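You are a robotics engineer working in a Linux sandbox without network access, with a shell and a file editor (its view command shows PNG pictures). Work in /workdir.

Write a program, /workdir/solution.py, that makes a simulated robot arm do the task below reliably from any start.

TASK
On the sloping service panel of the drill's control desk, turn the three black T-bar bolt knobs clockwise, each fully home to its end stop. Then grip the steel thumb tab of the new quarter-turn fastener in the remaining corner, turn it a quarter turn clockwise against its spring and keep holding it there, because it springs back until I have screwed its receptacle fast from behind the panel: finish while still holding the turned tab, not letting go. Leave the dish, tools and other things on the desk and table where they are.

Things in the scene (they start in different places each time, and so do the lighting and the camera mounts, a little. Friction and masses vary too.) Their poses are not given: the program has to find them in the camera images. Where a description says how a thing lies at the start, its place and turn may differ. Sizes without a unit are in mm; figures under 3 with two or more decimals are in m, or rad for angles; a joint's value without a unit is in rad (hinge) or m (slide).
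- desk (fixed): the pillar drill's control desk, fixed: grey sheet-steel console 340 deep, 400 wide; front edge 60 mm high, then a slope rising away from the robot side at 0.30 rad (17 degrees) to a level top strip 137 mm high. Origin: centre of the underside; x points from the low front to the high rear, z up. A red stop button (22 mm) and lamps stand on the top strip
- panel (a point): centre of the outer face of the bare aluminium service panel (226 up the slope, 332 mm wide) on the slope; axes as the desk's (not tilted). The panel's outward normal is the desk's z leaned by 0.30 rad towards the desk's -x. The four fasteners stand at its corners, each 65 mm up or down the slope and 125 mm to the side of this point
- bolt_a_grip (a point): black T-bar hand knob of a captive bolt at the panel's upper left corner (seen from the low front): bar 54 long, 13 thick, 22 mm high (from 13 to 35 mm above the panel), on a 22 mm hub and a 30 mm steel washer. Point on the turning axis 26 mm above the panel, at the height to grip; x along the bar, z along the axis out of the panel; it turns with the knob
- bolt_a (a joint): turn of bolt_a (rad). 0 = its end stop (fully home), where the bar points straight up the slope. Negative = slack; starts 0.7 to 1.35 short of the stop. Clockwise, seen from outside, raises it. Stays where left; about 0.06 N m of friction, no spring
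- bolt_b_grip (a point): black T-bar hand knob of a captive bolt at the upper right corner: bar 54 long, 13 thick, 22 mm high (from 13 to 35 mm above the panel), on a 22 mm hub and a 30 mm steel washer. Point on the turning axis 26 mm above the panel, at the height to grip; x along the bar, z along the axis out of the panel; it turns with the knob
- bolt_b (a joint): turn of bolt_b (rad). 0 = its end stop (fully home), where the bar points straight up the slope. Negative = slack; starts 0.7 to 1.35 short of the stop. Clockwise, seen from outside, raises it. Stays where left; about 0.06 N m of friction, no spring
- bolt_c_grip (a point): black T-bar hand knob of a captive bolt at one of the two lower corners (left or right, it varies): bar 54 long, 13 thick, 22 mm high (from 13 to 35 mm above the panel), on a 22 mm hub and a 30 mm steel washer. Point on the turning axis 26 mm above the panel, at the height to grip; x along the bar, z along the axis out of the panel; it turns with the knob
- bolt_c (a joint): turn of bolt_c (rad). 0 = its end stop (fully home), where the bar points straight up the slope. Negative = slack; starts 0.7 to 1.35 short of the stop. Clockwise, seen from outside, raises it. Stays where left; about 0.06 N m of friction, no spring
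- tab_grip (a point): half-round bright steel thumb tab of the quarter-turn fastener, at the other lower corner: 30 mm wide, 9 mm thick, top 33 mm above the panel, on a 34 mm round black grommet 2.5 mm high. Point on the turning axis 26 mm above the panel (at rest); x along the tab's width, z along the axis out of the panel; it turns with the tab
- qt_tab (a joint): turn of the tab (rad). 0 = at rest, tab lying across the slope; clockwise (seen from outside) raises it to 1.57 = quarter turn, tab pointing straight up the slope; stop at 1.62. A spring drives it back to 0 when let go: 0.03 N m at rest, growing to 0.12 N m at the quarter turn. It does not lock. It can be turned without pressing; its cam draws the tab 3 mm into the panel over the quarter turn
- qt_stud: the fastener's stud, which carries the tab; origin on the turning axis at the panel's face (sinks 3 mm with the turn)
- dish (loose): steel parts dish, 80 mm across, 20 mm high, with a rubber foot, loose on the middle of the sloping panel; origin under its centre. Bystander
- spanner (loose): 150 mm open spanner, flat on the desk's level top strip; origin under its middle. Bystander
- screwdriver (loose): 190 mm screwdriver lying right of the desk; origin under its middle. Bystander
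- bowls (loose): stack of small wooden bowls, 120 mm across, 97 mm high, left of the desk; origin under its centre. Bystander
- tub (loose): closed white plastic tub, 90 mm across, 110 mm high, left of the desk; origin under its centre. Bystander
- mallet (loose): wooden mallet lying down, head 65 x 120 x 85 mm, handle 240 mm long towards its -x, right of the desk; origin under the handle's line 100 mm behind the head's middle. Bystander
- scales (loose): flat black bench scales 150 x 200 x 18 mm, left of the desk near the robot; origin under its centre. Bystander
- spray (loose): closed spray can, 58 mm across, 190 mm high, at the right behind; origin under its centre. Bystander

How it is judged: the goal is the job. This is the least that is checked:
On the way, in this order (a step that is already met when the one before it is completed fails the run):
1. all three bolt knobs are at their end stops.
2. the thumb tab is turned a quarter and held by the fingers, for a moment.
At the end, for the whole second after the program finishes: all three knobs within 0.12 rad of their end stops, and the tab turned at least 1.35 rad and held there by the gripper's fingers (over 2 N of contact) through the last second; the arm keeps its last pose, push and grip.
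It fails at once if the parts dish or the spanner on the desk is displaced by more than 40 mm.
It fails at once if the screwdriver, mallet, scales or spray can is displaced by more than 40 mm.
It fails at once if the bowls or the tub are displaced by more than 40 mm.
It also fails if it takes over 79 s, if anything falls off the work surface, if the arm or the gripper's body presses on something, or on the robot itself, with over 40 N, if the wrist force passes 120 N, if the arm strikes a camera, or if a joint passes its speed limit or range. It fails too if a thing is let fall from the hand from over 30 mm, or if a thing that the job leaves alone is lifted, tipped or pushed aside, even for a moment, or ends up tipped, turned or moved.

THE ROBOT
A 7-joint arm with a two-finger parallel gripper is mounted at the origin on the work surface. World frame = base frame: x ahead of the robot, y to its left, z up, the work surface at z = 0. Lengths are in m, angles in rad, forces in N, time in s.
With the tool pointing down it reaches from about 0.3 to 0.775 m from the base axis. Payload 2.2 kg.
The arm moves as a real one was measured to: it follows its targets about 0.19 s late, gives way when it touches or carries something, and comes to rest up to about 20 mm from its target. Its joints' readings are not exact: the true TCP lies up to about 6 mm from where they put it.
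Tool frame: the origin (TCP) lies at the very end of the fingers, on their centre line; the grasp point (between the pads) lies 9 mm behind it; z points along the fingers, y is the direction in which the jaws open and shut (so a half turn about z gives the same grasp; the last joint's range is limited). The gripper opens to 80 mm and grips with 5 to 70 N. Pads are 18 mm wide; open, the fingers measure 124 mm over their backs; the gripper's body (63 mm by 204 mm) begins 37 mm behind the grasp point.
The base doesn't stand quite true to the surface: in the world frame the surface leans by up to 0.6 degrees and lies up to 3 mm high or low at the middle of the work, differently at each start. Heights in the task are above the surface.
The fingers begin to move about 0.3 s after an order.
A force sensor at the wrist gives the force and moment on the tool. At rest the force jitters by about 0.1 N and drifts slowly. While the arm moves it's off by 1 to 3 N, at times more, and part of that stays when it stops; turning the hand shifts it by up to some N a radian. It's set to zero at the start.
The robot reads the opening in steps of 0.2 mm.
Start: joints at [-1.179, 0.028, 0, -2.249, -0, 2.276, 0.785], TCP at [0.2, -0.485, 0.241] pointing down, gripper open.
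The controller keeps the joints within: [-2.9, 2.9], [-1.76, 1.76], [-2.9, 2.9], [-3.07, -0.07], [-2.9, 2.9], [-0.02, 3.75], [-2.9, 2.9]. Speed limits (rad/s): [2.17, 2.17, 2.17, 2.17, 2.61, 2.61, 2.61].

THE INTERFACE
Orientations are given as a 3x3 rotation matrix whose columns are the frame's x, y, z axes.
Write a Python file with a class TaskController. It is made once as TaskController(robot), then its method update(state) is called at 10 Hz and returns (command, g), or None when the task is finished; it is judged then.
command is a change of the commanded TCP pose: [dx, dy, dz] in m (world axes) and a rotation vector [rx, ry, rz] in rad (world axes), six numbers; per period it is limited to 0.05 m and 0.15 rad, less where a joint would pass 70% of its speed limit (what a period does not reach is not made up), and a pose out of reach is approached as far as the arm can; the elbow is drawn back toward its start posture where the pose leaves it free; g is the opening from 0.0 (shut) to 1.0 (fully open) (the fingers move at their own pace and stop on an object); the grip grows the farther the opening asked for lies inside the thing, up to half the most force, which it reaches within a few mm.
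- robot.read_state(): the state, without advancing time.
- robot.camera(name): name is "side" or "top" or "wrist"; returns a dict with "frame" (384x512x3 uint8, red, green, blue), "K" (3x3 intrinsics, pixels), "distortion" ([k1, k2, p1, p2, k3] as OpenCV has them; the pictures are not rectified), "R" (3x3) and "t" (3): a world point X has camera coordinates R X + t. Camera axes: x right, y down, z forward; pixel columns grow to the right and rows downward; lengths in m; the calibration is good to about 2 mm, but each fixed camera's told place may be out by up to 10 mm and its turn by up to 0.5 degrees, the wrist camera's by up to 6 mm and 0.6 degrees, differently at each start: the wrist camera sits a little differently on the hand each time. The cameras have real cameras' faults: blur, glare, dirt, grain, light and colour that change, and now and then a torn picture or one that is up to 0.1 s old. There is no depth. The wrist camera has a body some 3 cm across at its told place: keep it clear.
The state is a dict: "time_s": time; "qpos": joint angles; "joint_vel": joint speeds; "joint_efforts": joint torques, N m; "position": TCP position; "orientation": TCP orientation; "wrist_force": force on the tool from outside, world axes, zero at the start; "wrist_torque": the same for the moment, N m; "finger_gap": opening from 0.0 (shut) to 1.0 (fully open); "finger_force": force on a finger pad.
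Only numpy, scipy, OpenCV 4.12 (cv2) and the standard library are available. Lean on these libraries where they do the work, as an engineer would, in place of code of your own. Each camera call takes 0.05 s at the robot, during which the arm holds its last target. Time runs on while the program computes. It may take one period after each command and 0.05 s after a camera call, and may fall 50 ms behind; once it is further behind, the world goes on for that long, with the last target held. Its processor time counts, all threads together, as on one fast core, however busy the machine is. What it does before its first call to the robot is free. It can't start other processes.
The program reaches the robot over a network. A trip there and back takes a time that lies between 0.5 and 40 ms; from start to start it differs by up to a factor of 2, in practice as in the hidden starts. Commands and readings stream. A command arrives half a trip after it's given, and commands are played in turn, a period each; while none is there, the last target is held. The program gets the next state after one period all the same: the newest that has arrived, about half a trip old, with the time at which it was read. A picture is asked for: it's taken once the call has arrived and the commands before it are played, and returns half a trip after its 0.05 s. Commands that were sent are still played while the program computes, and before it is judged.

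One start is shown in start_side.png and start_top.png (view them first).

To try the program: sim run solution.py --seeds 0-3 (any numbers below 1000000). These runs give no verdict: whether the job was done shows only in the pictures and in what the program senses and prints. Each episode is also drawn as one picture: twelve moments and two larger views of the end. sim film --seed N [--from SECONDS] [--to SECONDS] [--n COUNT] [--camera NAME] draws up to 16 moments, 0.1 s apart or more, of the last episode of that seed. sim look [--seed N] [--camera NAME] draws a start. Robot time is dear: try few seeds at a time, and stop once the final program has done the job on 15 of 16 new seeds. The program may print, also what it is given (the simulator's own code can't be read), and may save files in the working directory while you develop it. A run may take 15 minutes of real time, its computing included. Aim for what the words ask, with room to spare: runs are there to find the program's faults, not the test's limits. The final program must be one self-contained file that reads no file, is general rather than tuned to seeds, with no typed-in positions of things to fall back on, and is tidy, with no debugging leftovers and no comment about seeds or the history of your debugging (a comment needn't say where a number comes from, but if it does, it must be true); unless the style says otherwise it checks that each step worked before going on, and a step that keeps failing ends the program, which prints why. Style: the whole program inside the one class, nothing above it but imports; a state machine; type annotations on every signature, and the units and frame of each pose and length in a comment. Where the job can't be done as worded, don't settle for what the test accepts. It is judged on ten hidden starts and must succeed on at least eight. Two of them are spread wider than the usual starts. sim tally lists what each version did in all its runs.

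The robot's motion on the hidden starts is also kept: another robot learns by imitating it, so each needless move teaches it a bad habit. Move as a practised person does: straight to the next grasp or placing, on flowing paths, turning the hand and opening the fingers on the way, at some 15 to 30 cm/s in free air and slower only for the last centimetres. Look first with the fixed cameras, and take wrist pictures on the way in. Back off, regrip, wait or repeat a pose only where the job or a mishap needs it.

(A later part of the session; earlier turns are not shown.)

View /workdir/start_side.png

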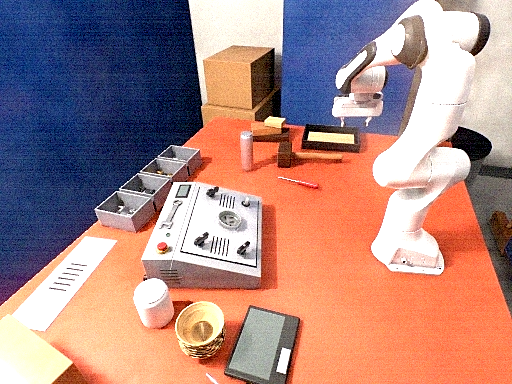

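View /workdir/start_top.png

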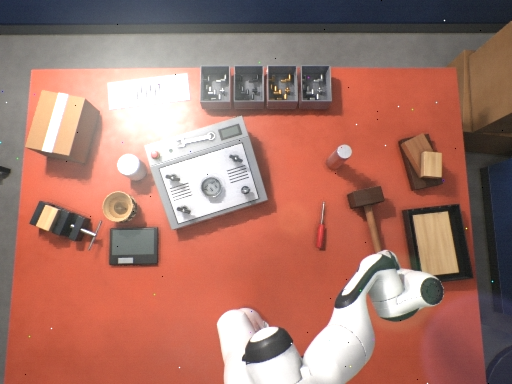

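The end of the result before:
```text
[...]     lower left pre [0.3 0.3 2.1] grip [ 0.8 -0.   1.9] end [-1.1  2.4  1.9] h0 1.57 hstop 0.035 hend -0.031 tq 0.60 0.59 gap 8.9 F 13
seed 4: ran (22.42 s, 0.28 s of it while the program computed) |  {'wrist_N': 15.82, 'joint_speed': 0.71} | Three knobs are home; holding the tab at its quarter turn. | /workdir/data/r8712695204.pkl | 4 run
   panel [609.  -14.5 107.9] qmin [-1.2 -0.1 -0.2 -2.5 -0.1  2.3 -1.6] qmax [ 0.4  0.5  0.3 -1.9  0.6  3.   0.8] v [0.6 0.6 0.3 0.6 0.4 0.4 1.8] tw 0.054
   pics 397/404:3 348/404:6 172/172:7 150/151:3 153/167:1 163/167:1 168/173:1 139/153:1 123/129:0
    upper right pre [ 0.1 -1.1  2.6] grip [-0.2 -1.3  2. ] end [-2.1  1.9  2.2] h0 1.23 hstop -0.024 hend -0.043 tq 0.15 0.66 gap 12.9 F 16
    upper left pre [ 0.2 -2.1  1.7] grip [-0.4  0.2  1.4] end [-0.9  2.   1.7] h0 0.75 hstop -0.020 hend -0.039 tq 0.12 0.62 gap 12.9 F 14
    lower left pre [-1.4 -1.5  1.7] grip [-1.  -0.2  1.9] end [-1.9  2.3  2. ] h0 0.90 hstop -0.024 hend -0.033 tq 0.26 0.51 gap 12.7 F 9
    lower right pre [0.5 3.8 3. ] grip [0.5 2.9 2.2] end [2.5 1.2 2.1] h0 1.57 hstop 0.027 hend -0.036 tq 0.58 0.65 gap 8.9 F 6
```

```bash
cd /workdir; python3 - <<'E'
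import pickle,numpy as np
np.set_printoptions(precision=2,suppress=True,linewidth=200)
L,PV=pickle.load(open('data/r8714831344.pkl','rb'))
for i,l in enumerate(L):
    if l['ph']=='APPROACH' and i%2==0: print('%.1f'%l['t'],l['c'],l['q'],l['p'],np.rint(l['e']*1e3),'%.2f'%l['h'])
L,PV=pickle.load(open('data/r8712695204.pkl','rb'))
q=np.array([l['q'] for l in L]);t=np.array([l['t'] for l in L]);v=np.diff(q[:,6])/np.diff(t)
print([(round(L[i]['t'],1),L[i]['c'],L[i]['ph'],round(v[i],1)) for i in np.nonzero(abs(v)>1.5)[0]])
E
ls -t pics | head -5
```

```bash
cd /workdir; cp $(ls -t pics/film_*_1.png | head -1) pics/z2.png
```

View /workdir/pics/z2.png

```text
0.0 upper right [-1.18  0.03  0.   -2.25 -0.    2.28  0.79] [ 0.2  -0.48  0.24] [-378. -257.  225.] -1.37
0.9 upper right [-1.18  0.03  0.   -2.25 -0.    2.28  0.79] [ 0.2  -0.48  0.24] [-378. -257.  225.] -1.36
1.1 upper right [-1.17  0.03  0.02 -2.25 -0.    2.28  0.77] [ 0.21 -0.48  0.24] [-365. -254.  222.] -1.32
1.3 upper right [-1.13  0.    0.05 -2.26  0.02  2.27  0.67] [ 0.25 -0.46  0.25] [-324. -237.  220.] -1.16
1.5 upper right [-1.06 -0.05  0.09 -2.28  0.06  2.26  0.51] [ 0.3  -0.42  0.27] [-272. -204.  220.] -0.93
1.7 upper right [-1.   -0.09  0.12 -2.31  0.1   2.26  0.32] [ 0.33 -0.38  0.28] [-229. -172.  217.] -0.67
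1.9 upper right [-0.93 -0.11  0.14 -2.32  0.14  2.26  0.13] [ 0.36 -0.35  0.28] [-194. -142.  211.] -0.40
2.1 upper right [-0.86 -0.11  0.15 -2.32  0.17  2.28 -0.07] [ 0.4  -0.32  0.28] [-161. -116.  202.] -0.14
2.3 upper right [-0.79 -0.11  0.16 -2.33  0.2   2.32 -0.27] [ 0.43 -0.29  0.28] [-129.  -91.  192.] 0.12
2.5 upper right [-0.73 -0.08  0.17 -2.33  0.22  2.39 -0.47] [ 0.46 -0.26  0.28] [-99. -67. 175.] 0.38
2.7 upper right [-0.67 -0.04  0.19 -2.33  0.24  2.47 -0.67] [ 0.49 -0.24  0.26] [-72. -44. 151.] 0.63
2.9 upper right [-0.62  0.04  0.21 -2.31  0.24  2.56 -0.86] [ 0.52 -0.21  0.24] [-47. -26. 117.] 0.87
3.2 upper right [-0.57  0.15  0.23 -2.27  0.24  2.65 -0.97] [ 0.55 -0.19  0.21] [-24.  -9.  73.] 1.03
3.5 upper right [-0.52  0.23  0.21 -2.24  0.24  2.71 -0.78] [ 0.57 -0.18  0.18] [-11.   2.  46.] 0.86
3.7 upper right [-0.5   0.27  0.2  -2.22  0.24  2.74 -0.75] [ 0.58 -0.17  0.17] [-7.  2. 30.] 0.84
3.9 upper right [-0.49  0.32  0.19 -2.2   0.23  2.77 -0.73] [ 0.58 -0.17  0.15] [-5.  1. 13.] 0.83
6.5 upper left [-0.3   0.35  0.02 -2.18  0.3   2.79  0.11] [ 0.59 -0.17  0.15] [   0. -249.    2.] -0.04
6.7 upper left [-0.31  0.35  0.02 -2.18  0.3   2.79  0.11] [ 0.59 -0.17  0.15] [   1. -251.    3.] -0.05
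6.9 upper left [-0.31  0.32  0.04 -2.18  0.27  2.78  0.09] [ 0.6  -0.17  0.16] [  11. -245.   18.] 0.01
7.1 upper left [-0.31  0.23  0.08 -2.23  0.23  2.75 -0.05] [ 0.59 -0.14  0.19] [  19. -212.   47.] 0.23
7.3 upper left [-0.3   0.14  0.13 -2.29  0.2   2.74 -0.21] [ 0.58 -0.1   0.21] [  17. -173.   65.] 0.48
7.5 upper left [-0.27  0.1   0.17 -2.34  0.16  2.74 -0.37] [ 0.57 -0.06  0.22] [  13. -132.   71.] 0.74
7.8 upper left [-0.21  0.07  0.2  -2.38  0.09  2.74 -0.56] [0.56 0.   0.21] [  7. -74.  67.] 1.09
8.0 upper left [-0.18  0.08  0.21 -2.4   0.03  2.76 -0.62] [0.55 0.02 0.21] [  4. -51.  63.] 1.25
8.3 upper left [-0.12  0.12  0.22 -2.41 -0.06  2.81 -0.63] [0.55 0.06 0.19] [ -0. -15.  43.] 1.40
8.5 upper left [-0.09  0.16  0.2  -2.41 -0.1   2.85 -0.61] [0.55 0.07 0.17] [-4. -8. 27.] 1.42
11.5 lower left [ 0.31  0.24 -0.16 -2.38  0.08  2.91  0.74] [0.56 0.08 0.15] [129.   2.   1.] -0.03
11.7 lower left [ 0.31  0.24 -0.16 -2.38  0.08  2.92  0.74] [0.56 0.08 0.15] [130.   0.   2.] -0.03
11.9 lower left [ 0.3   0.23 -0.16 -2.38  0.07  2.92  0.74] [0.57 0.08 0.15] [135.  -1.   8.] -0.03
12.1 lower left [ 0.29  0.14 -0.14 -2.42  0.02  2.88  0.63] [0.55 0.08 0.18] [131.   1.  35.] 0.12
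12.3 lower left [ 0.27  0.02 -0.13 -2.52 -0.01  2.86  0.4 ] [0.52 0.07 0.2 ] [107.  -0.  62.] 0.36
12.5 lower left [ 0.27 -0.06 -0.13 -2.62 -0.03  2.86  0.16] [0.49 0.07 0.2 ] [73.  0. 71.] 0.62
12.8 lower left [ 0.27 -0.09 -0.14 -2.74 -0.06  2.94 -0.13] [0.45 0.06 0.17] [30. -2. 59.] 0.93
13.0 lower left [ 0.27 -0.07 -0.14 -2.78 -0.06  3.   -0.2 ] [0.44 0.06 0.16] [17. -1. 50.] 1.01
13.2 lower left [ 0.27 -0.01 -0.14 -2.79 -0.04  3.09 -0.25] [0.44 0.06 0.14] [ 6. -1. 30.] 1.04
16.0 lower right [ 0.41  0.11 -0.18 -2.76  0.35  3.17  0.52] [0.44 0.06 0.11] [  0. 252.   6.] -0.02
16.2 lower right [ 0.41  0.11 -0.19 -2.76  0.32  3.17  0.54] [0.44 0.06 0.11] [  1. 249.   6.] -0.02
16.4 lower right [ 0.55  0.1  -0.39 -2.76  0.11  3.17  0.68] [0.45 0.05 0.11] [  9. 240.  11.] -0.01
16.6 lower right [ 0.61  0.03 -0.53 -2.77 -0.12  3.11  0.69] [0.45 0.04 0.13] [ 14. 229.  29.] 0.13
16.8 lower right [ 0.58 -0.07 -0.62 -2.78 -0.17  3.04  0.38] [0.45 0.   0.15] [ 14. 189.  52.] 0.36
17.0 lower right [ 0.59 -0.14 -0.73 -2.78 -0.18  2.99  0.02] [ 0.44 -0.04  0.17] [ 10. 151.  66.] 0.62
17.2 lower right [ 0.65 -0.17 -0.89 -2.78 -0.18  2.97 -0.34] [ 0.44 -0.07  0.17] [  2. 117.  69.] 0.88
17.5 lower right [ 0.82 -0.17 -1.14 -2.75 -0.15  2.96 -0.74] [ 0.44 -0.11  0.17] [-1. 80. 67.] 1.16
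17.7 lower right [ 1.03 -0.17 -1.39 -2.72 -0.07  2.96 -1.  ] [ 0.44 -0.13  0.16] [-2. 62. 60.] 1.31
18.0 lower right [ 1.36 -0.17 -1.73 -2.67 -0.03  2.96 -1.14] [ 0.45 -0.14  0.15] [-1. 47. 48.] 1.39
18.2 lower right [ 1.58 -0.18 -1.97 -2.65 -0.09  2.96 -1.14] [ 0.45 -0.15  0.14] [-1. 38. 38.] 1.43
18.4 lower right [ 1.7  -0.21 -2.12 -2.62 -0.19  2.97 -1.13] [ 0.46 -0.16  0.13] [-2. 29. 29.] 1.48
18.6 lower right [ 1.72 -0.25 -2.16 -2.61 -0.25  2.98 -1.13] [ 0.46 -0.16  0.12] [-2. 26. 23.] 1.51
18.8 lower right [ 1.72 -0.27 -2.17 -2.6  -0.29  2.98 -1.13] [ 0.46 -0.16  0.12] [-1. 23. 21.] 1.53
19.0 lower right [ 1.75 -0.28 -2.22 -2.59 -0.34  2.99 -1.12] [ 0.46 -0.17  0.12] [-1. 17. 17.] 1.55
19.2 lower right [ 1.78 -0.3  -2.25 -2.58 -0.38  3.   -1.1 ] [ 0.46 -0.17  0.11] [-1. 16. 12.] 1.56
19.4 lower right [ 1.78 -0.32 -2.26 -2.57 -0.4   3.   -1.1 ] [ 0.47 -0.17  0.11] [ 0. 13. 12.] 1.57
[(16.0, 'lower right', 'APPROACH', np.float64(-1.6)), (16.1, 'lower right', 'APPROACH', np.float64(-1.8)), (16.2, 'lower right', 'APPROACH', np.float64(-1.8)), (16.3, 'lower right', 'APPROACH', np.float64(-1.8)), (16.4, 'lower right', 'APPROACH', np.float64(-1.8)), (16.5, 'lower right', 'APPROACH', np.float64(-1.8)), (16.6, 'lower right', 'APPROACH', np.float64(-1.7)), (17.0, 'lower right', 'APPROACH', np.float64(-1.7))]
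film_59_4.png
film_59_3.png
film_59_2.png
film_59_1.png
z.png
```

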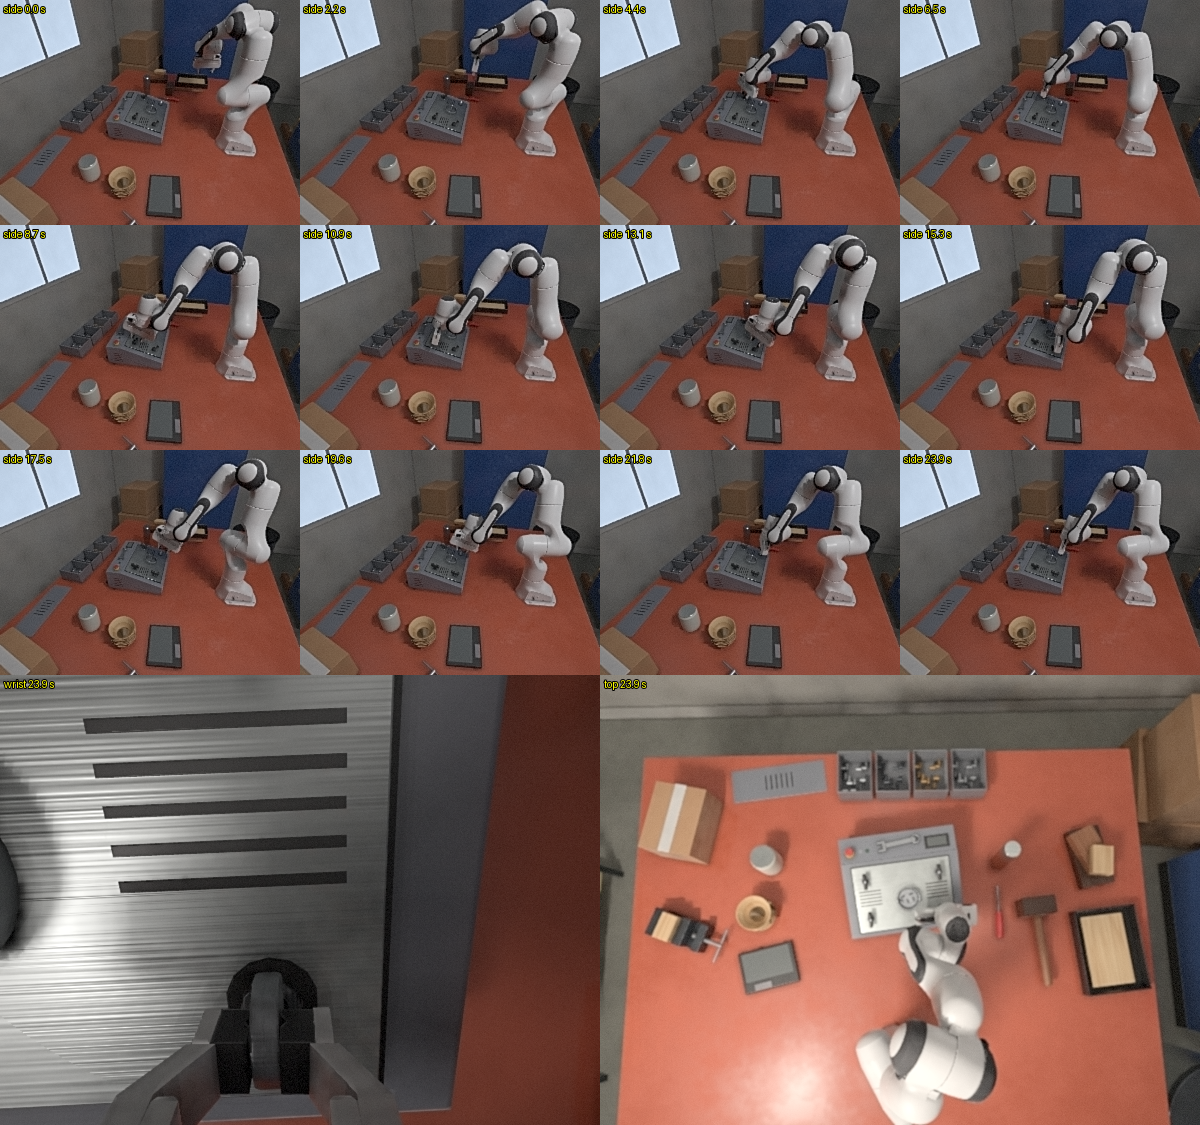

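```bash
cd /workdir; cat > dev/kin.py <<'E'
import pickle,numpy as np
np.set_printoptions(precision=2,suppress=True,linewidth=200)
A=[0,0,0,.0825,-.0825,0,.088];D=[.333,0,.316,0,.384,0,0];AL=np.array([0,-1,1,1,-1,1,1])*np.pi/2
Q0=np.array([-1.179,.028,0,-2.249,0,2.276,.785])
def fk(q,L=.2194):
    T=np.eye(4);zs=[];os=[]
    for a,d,al,t in zip(A,D,AL,q):
        ca,sa,c,s=np.cos(al),np.sin(al),np.cos(t),np.sin(t)
        T=T@np.array([[c,-s,0,a],[s*ca,c*ca,-sa,-d*sa],[s*sa,c*sa,ca,d*ca],[0,0,0,1]]);zs.append(T[:3,2]);os.append(T[:3,3])
    p=T[:3,3]+L*T[:3,2];c=np.sqrt(.5);R=T[:3,:3]@np.array([[c,c,0],[-c,c,0],[0,0,1]])
    zs=np.array(zs);return p,R,np.vstack([np.cross(zs,p-np.array(os)).T,zs.T])
if __name__=='__main__':
    L,PV=pickle.load(open('data/r8714831344.pkl','rb'))
    print((fk(L[0]['q'])[0]-L[0]['p'])*1e3)
    for i,l in enumerate(L[:-1]):
        if 13.2<l['t']<17.8 or (l['t']>19.4 and i%3==0):
            J=fk(l['q'])[2];u,s,vt=np.linalg.svd(J);n=vt[-1]*np.sign(vt[-1][0]);dq=L[i+1]['q']-l['q']
            print('%.1f'%l['t'],l['ph'][:4],l['q'],'n',n,'n.dq %.3f'%(n@dq),'g %.2f'%(n@(Q0-l['q'])),'smin %.3f'%s[-1],np.rint(l['sag']*1e3))
E
python3 dev/kin.py
```

```text
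[-0.   0.  -0.2]
13.3 APPR [ 0.27  0.03 -0.13 -2.79  0.    3.12 -0.29] n [ 0.71  0.   -0.66  0.    0.2  -0.   -0.15] n.dq -0.000 g -1.28 smin 0.048 [-2. -2. -1.  2. 12. -3.]
13.4 GRIP [ 0.27  0.06 -0.12 -2.79  0.03  3.14 -0.31] n [ 0.64  0.01 -0.54  0.    0.44 -0.   -0.33] n.dq -0.004 g -1.37 smin 0.043 [-3. -1. -1.  3. 13. -5.]
13.5 GRIP [ 0.27  0.08 -0.11 -2.78  0.04  3.16 -0.32] n [ 0.55  0.01 -0.42  0.    0.58 -0.   -0.44] n.dq -0.006 g -1.34 smin 0.044 [-4. -1. -1.  3. 14. -5.]
13.6 GRIP [ 0.26  0.09 -0.1  -2.78  0.04  3.16 -0.32] n [ 0.49  0.01 -0.34  0.01  0.64 -0.   -0.49] n.dq -0.003 g -1.30 smin 0.047 [-4. -0. -1.  4. 15. -5.]
13.7 GRIP [ 0.25  0.1  -0.09 -2.77  0.04  3.16 -0.32] n [ 0.46  0.01 -0.31  0.01  0.66 -0.   -0.5 ] n.dq -0.002 g -1.27 smin 0.048 [-4. -0. -1.  4. 16. -5.]
13.8 GRIP [ 0.25  0.1  -0.09 -2.77  0.04  3.17 -0.32] n [ 0.45  0.01 -0.3   0.01  0.67 -0.   -0.51] n.dq -0.002 g -1.26 smin 0.049 [-4. -0. -1.  4. 17. -5.]
13.9 GRIP [ 0.24  0.1  -0.09 -2.77  0.04  3.17 -0.32] n [ 0.45  0.01 -0.3   0.01  0.67 -0.   -0.51] n.dq -0.002 g -1.26 smin 0.049 [-4. -0. -0.  4. 17. -6.]
14.0 GRIP [ 0.24  0.1  -0.09 -2.77  0.04  3.17 -0.33] n [ 0.45  0.01 -0.3   0.01  0.67 -0.   -0.51] n.dq -0.002 g -1.26 smin 0.049 [-4. -0. -0.  4. 17. -6.]
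14.1 TURN [ 0.24  0.1  -0.08 -2.77  0.04  3.17 -0.33] n [ 0.43  0.01 -0.28  0.01  0.68 -0.   -0.52] n.dq -0.001 g -1.24 smin 0.049 [-4. -0. -0.  4. 17. -6.]
14.2 TURN [ 0.24  0.1  -0.08 -2.77  0.04  3.17 -0.33] n [ 0.43  0.01 -0.27  0.01  0.68 -0.   -0.52] n.dq -0.000 g -1.24 smin 0.049 [-4. -0. -0.  4. 17. -6.]
14.3 TURN [ 0.24  0.1  -0.08 -2.77  0.04  3.17 -0.33] n [ 0.43  0.01 -0.27  0.01  0.68 -0.   -0.52] n.dq 0.003 g -1.24 smin 0.049 [-4. -0. -0.  4. 17. -6.]
14.4 TURN [ 0.24  0.1  -0.08 -2.77  0.05  3.17 -0.32] n [ 0.43  0.01 -0.27  0.01  0.68 -0.   -0.52] n.dq -0.002 g -1.24 smin 0.049 [-4. -0. -0.  4. 17. -6.]
14.5 TURN [ 0.24  0.1  -0.08 -2.77  0.08  3.17 -0.28] n [ 0.43  0.01 -0.27  0.01  0.68 -0.01 -0.52] n.dq -0.003 g -1.23 smin 0.048 [-4. -0. -0.  4. 17. -6.]
14.6 TURN [ 0.25  0.1  -0.08 -2.77  0.12  3.17 -0.22] n [ 0.43  0.01 -0.28  0.02  0.68 -0.01 -0.52] n.dq -0.002 g -1.23 smin 0.047 [-4. -0. -0.  4. 17. -6.]
14.7 TURN [ 0.27  0.1  -0.09 -2.77  0.16  3.17 -0.14] n [ 0.44  0.01 -0.28  0.02  0.68 -0.01 -0.52] n.dq -0.001 g -1.22 smin 0.045 [-4. -0. -0.  4. 17. -6.]
14.8 TURN [ 0.29  0.1  -0.1  -2.77  0.2   3.17 -0.05] n [ 0.44  0.01 -0.29  0.03  0.68 -0.02 -0.52] n.dq -0.003 g -1.22 smin 0.043 [-4. -0. -0.  4. 17. -6.]
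14.9 TURN [ 0.32  0.1  -0.12 -2.77  0.25  3.17  0.05] n [ 0.44  0.02 -0.29  0.03  0.67 -0.02 -0.52] n.dq -0.006 g -1.21 smin 0.041 [-4. -0. -0.  4. 17. -6.]
15.0 TURN [ 0.35  0.11 -0.14 -2.76  0.29  3.17  0.14] n [ 0.45  0.02 -0.3   0.04  0.67 -0.02 -0.51] n.dq -0.009 g -1.20 smin 0.039 [-4. -0. -0.  4. 17. -6.]
15.1 TURN [ 0.37  0.11 -0.15 -2.76  0.32  3.17  0.23] n [ 0.45  0.02 -0.3   0.04  0.67 -0.03 -0.51] n.dq -0.011 g -1.20 smin 0.037 [-4. -0. -0.  4. 17. -6.]
15.2 TURN [ 0.39  0.11 -0.16 -2.76  0.34  3.17  0.31] n [ 0.45  0.02 -0.31  0.04  0.66 -0.03 -0.51] n.dq -0.014 g -1.18 smin 0.036 [-4. -0. -0.  4. 17. -6.]
15.3 TURN [ 0.4   0.11 -0.17 -2.76  0.36  3.17  0.38] n [ 0.45  0.02 -0.31  0.05  0.66 -0.03 -0.51] n.dq -0.016 g -1.17 smin 0.035 [-4. -0. -0.  4. 17. -6.]
15.4 TURN [ 0.41  0.11 -0.18 -2.76  0.37  3.17  0.43] n [ 0.45  0.02 -0.31  0.05  0.66 -0.03 -0.51] n.dq -0.017 g -1.15 smin 0.035 [-4. -0. -0.  4. 17. -6.]
15.5 TURN [ 0.42  0.11 -0.18 -2.76  0.37  3.17  0.47] n [ 0.45  0.02 -0.31  0.05  0.66 -0.03 -0.51] n.dq -0.013 g -1.13 smin 0.035 [-4. -0. -0.  4. 17. -6.]
15.6 RELE [ 0.42  0.11 -0.18 -2.76  0.37  3.17  0.5 ] n [ 0.45  0.02 -0.31  0.05  0.66 -0.03 -0.51] n.dq -0.007 g -1.12 smin 0.035 [-4. -0. -0.  4. 17. -6.]
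15.7 RELE [ 0.42  0.11 -0.18 -2.76  0.37  3.17  0.51] n [ 0.45  0.02 -0.31  0.05  0.66 -0.03 -0.51] n.dq -0.003 g -1.11 smin 0.035 [-4. -0. -0.  4. 17. -6.]
15.8 RELE [ 0.42  0.11 -0.18 -2.76  0.37  3.17  0.51] n [ 0.45  0.02 -0.31  0.05  0.66 -0.03 -0.51] n.dq -0.007 g -1.11 smin 0.035 [-4. -0. -0.  4. 17. -6.]
15.9 RELE [ 0.41  0.11 -0.18 -2.76  0.36  3.17  0.51] n [ 0.45  0.02 -0.3   0.05  0.66 -0.03 -0.51] n.dq -0.007 g -1.10 smin 0.035 [-4. -0. -0.  4. 17. -6.]
16.0 APPR [ 0.41  0.11 -0.18 -2.76  0.35  3.17  0.52] n [ 0.45  0.02 -0.3   0.04  0.67 -0.03 -0.51] n.dq -0.012 g -1.09 smin 0.035 [-4.  0. -0.  3. 16.  2.]
16.1 APPR [ 0.41  0.11 -0.18 -2.76  0.34  3.17  0.52] n [ 0.44  0.02 -0.3   0.04  0.67 -0.03 -0.52] n.dq -0.020 g -1.07 smin 0.036 [-4.  1.  0.  2. 15.  6.]
16.2 APPR [ 0.41  0.11 -0.19 -2.76  0.32  3.17  0.54] n [ 0.43  0.02 -0.29  0.04  0.67 -0.03 -0.52] n.dq -0.036 g -1.05 smin 0.036 [-4.  0.  0.  0. 14.  9.]
16.3 APPR [ 0.46  0.11 -0.27 -2.76  0.25  3.17  0.6 ] n [ 0.41  0.02 -0.26  0.03  0.69 -0.02 -0.53] n.dq -0.074 g -0.99 smin 0.036 [-3. -1.  0. -2. 12. 10.]
16.4 APPR [ 0.55  0.1  -0.39 -2.76  0.11  3.17  0.68] n [ 0.43  0.02 -0.27  0.01  0.69 -0.01 -0.53] n.dq -0.077 g -0.95 smin 0.034 [-3. -1.  0. -4. 11. 10.]
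16.5 APPR [ 0.6   0.07 -0.48 -2.76 -0.03  3.14  0.73] n [ 0.59  0.02 -0.47 -0.    0.53  0.   -0.4 ] n.dq -0.006 g -1.28 smin 0.033 [-2. -1. -0. -5. 10. 10.]
16.6 APPR [ 0.61  0.03 -0.53 -2.77 -0.12  3.11  0.69] n [ 0.71  0.01 -0.67 -0.    0.19  0.   -0.14] n.dq 0.035 g -1.61 smin 0.036 [-2. -2. -0. -5. 10. 10.]
16.7 APPR [ 0.59 -0.02 -0.57 -2.77 -0.16  3.07  0.55] n [ 0.69 -0.01 -0.71  0.   -0.12 -0.    0.09] n.dq 0.015 g -1.62 smin 0.044 [-2. -2. -0. -6. 10.  9.]
16.8 APPR [ 0.58 -0.07 -0.62 -2.78 -0.17  3.04  0.38] n [ 0.62 -0.03 -0.69  0.01 -0.3  -0.01  0.22] n.dq -0.001 g -1.47 smin 0.052 [-1. -2. -1. -6.  9.  8.]
16.9 APPR [ 0.58 -0.11 -0.67 -2.78 -0.17  3.01  0.2 ] n [ 0.57 -0.04 -0.66  0.01 -0.4  -0.02  0.29] n.dq -0.013 g -1.33 smin 0.057 [-1. -2. -1. -6.  9.  7.]
17.0 APPR [ 0.59 -0.14 -0.73 -2.78 -0.18  2.99  0.02] n [ 0.53 -0.06 -0.63  0.01 -0.45 -0.02  0.33] n.dq -0.001 g -1.22 smin 0.059 [-1. -2. -1. -6.  9.  6.]
17.1 APPR [ 0.61 -0.16 -0.8  -2.78 -0.18  2.98 -0.16] n [ 0.5  -0.07 -0.61  0.02 -0.5  -0.02  0.36] n.dq 0.011 g -1.12 smin 0.058 [-0. -2. -1. -6.  8.  5.]
17.2 APPR [ 0.65 -0.17 -0.89 -2.78 -0.18  2.97 -0.34] n [ 0.47 -0.09 -0.58  0.02 -0.54 -0.02  0.39] n.dq 0.038 g -1.02 smin 0.054 [-0. -2. -1. -6.  8.  5.]
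17.4 APPR [ 0.77 -0.17 -1.08 -2.76 -0.16  2.96 -0.65] n [ 0.4  -0.12 -0.52  0.02 -0.6  -0.02  0.44] n.dq 0.002 g -0.82 smin 0.045 [-0. -2. -2. -6.  7.  2.]
17.5 APPR [ 0.82 -0.17 -1.14 -2.75 -0.15  2.96 -0.74] n [ 0.38 -0.13 -0.5   0.02 -0.62 -0.02  0.45] n.dq 0.002 g -0.73 smin 0.043 [-0. -2. -2. -4.  6. -5.]
17.6 APPR [ 0.91 -0.17 -1.24 -2.73 -0.11  2.96 -0.87] n [ 0.31 -0.15 -0.45  0.01 -0.67 -0.02  0.49] n.dq 0.013 g -0.48 smin 0.039 [-0. -2. -2. -3.  6. -6.]
17.7 APPR [ 1.03 -0.17 -1.39 -2.72 -0.07  2.96 -1.  ] n [ 0.2  -0.17 -0.34  0.01 -0.73 -0.01  0.53] n.dq 0.056 g -0.03 smin 0.034 [-0. -1. -3. -2.  5. -8.]
19.7 GRIP [ 1.8  -0.33 -2.3  -2.55 -0.45  3.   -1.07] n [ 0.35  0.15 -0.23 -0.06  0.71  0.08 -0.53] n.dq -0.010 g -2.27 smin 0.075 [ -10.   30.    8.   59.   25. -150.]
20.0 GRIP [ 1.81 -0.35 -2.31 -2.54 -0.48  3.   -1.05] n [ 0.35  0.15 -0.24 -0.06  0.71  0.09 -0.53] n.dq -0.011 g -2.24 smin 0.078 [ -10.   31.   10.   60.   23. -150.]
20.3 GRIP [ 1.81 -0.36 -2.32 -2.53 -0.51  3.   -1.03] n [ 0.35  0.15 -0.24 -0.07  0.71  0.1  -0.53] n.dq -0.011 g -2.22 smin 0.080 [ -10.   32.   10.   61.   23. -150.]
20.6 TURN [ 1.81 -0.36 -2.33 -2.53 -0.53  3.   -1.01] n [ 0.35  0.16 -0.24 -0.07  0.71  0.1  -0.53] n.dq -0.016 g -2.22 smin 0.079 [ -10.   32.   10.   61.   23. -150.]
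20.9 TURN [ 1.82 -0.36 -2.33 -2.53 -0.52  3.   -0.84] n [ 0.35  0.15 -0.24 -0.07  0.71  0.1  -0.53] n.dq -0.014 g -2.14 smin 0.079 [ -10.   32.   10.   61.   23. -150.]
21.2 TURN [ 1.88 -0.33 -2.38 -2.54 -0.41  3.02 -0.56] n [ 0.35  0.13 -0.24 -0.05  0.71  0.07 -0.54] n.dq -0.008 g -2.10 smin 0.079 [ -10.   32.   10.   61.   23. -150.]
21.5 TURN [ 1.96 -0.31 -2.43 -2.55 -0.28  3.04 -0.27] n [ 0.36  0.11 -0.23 -0.04  0.71  0.05 -0.54] n.dq -0.011 g -2.07 smin 0.080 [ -10.   32.   10.   61.   23. -150.]
21.8 TURN [ 2.03 -0.3  -2.48 -2.55 -0.18  3.05  0.02] n [ 0.37  0.09 -0.24 -0.02  0.71  0.03 -0.54] n.dq -0.017 g -2.07 smin 0.083 [ -10.   32.   10.   61.   23. -150.]
22.1 HOLD [ 2.06 -0.29 -2.51 -2.56 -0.13  3.05  0.22] n [ 0.38  0.08 -0.25 -0.02  0.71  0.02 -0.54] n.dq -0.020 g -2.05 smin 0.084 [ -10.   32.   10.   61.   23. -150.]
22.4 HOLD [ 2.06 -0.29 -2.51 -2.56 -0.13  3.05  0.3 ] n [ 0.38  0.08 -0.25 -0.02  0.71  0.02 -0.54] n.dq -0.008 g -2.00 smin 0.084 [ -10.   32.   10.   61.   23. -150.]
```

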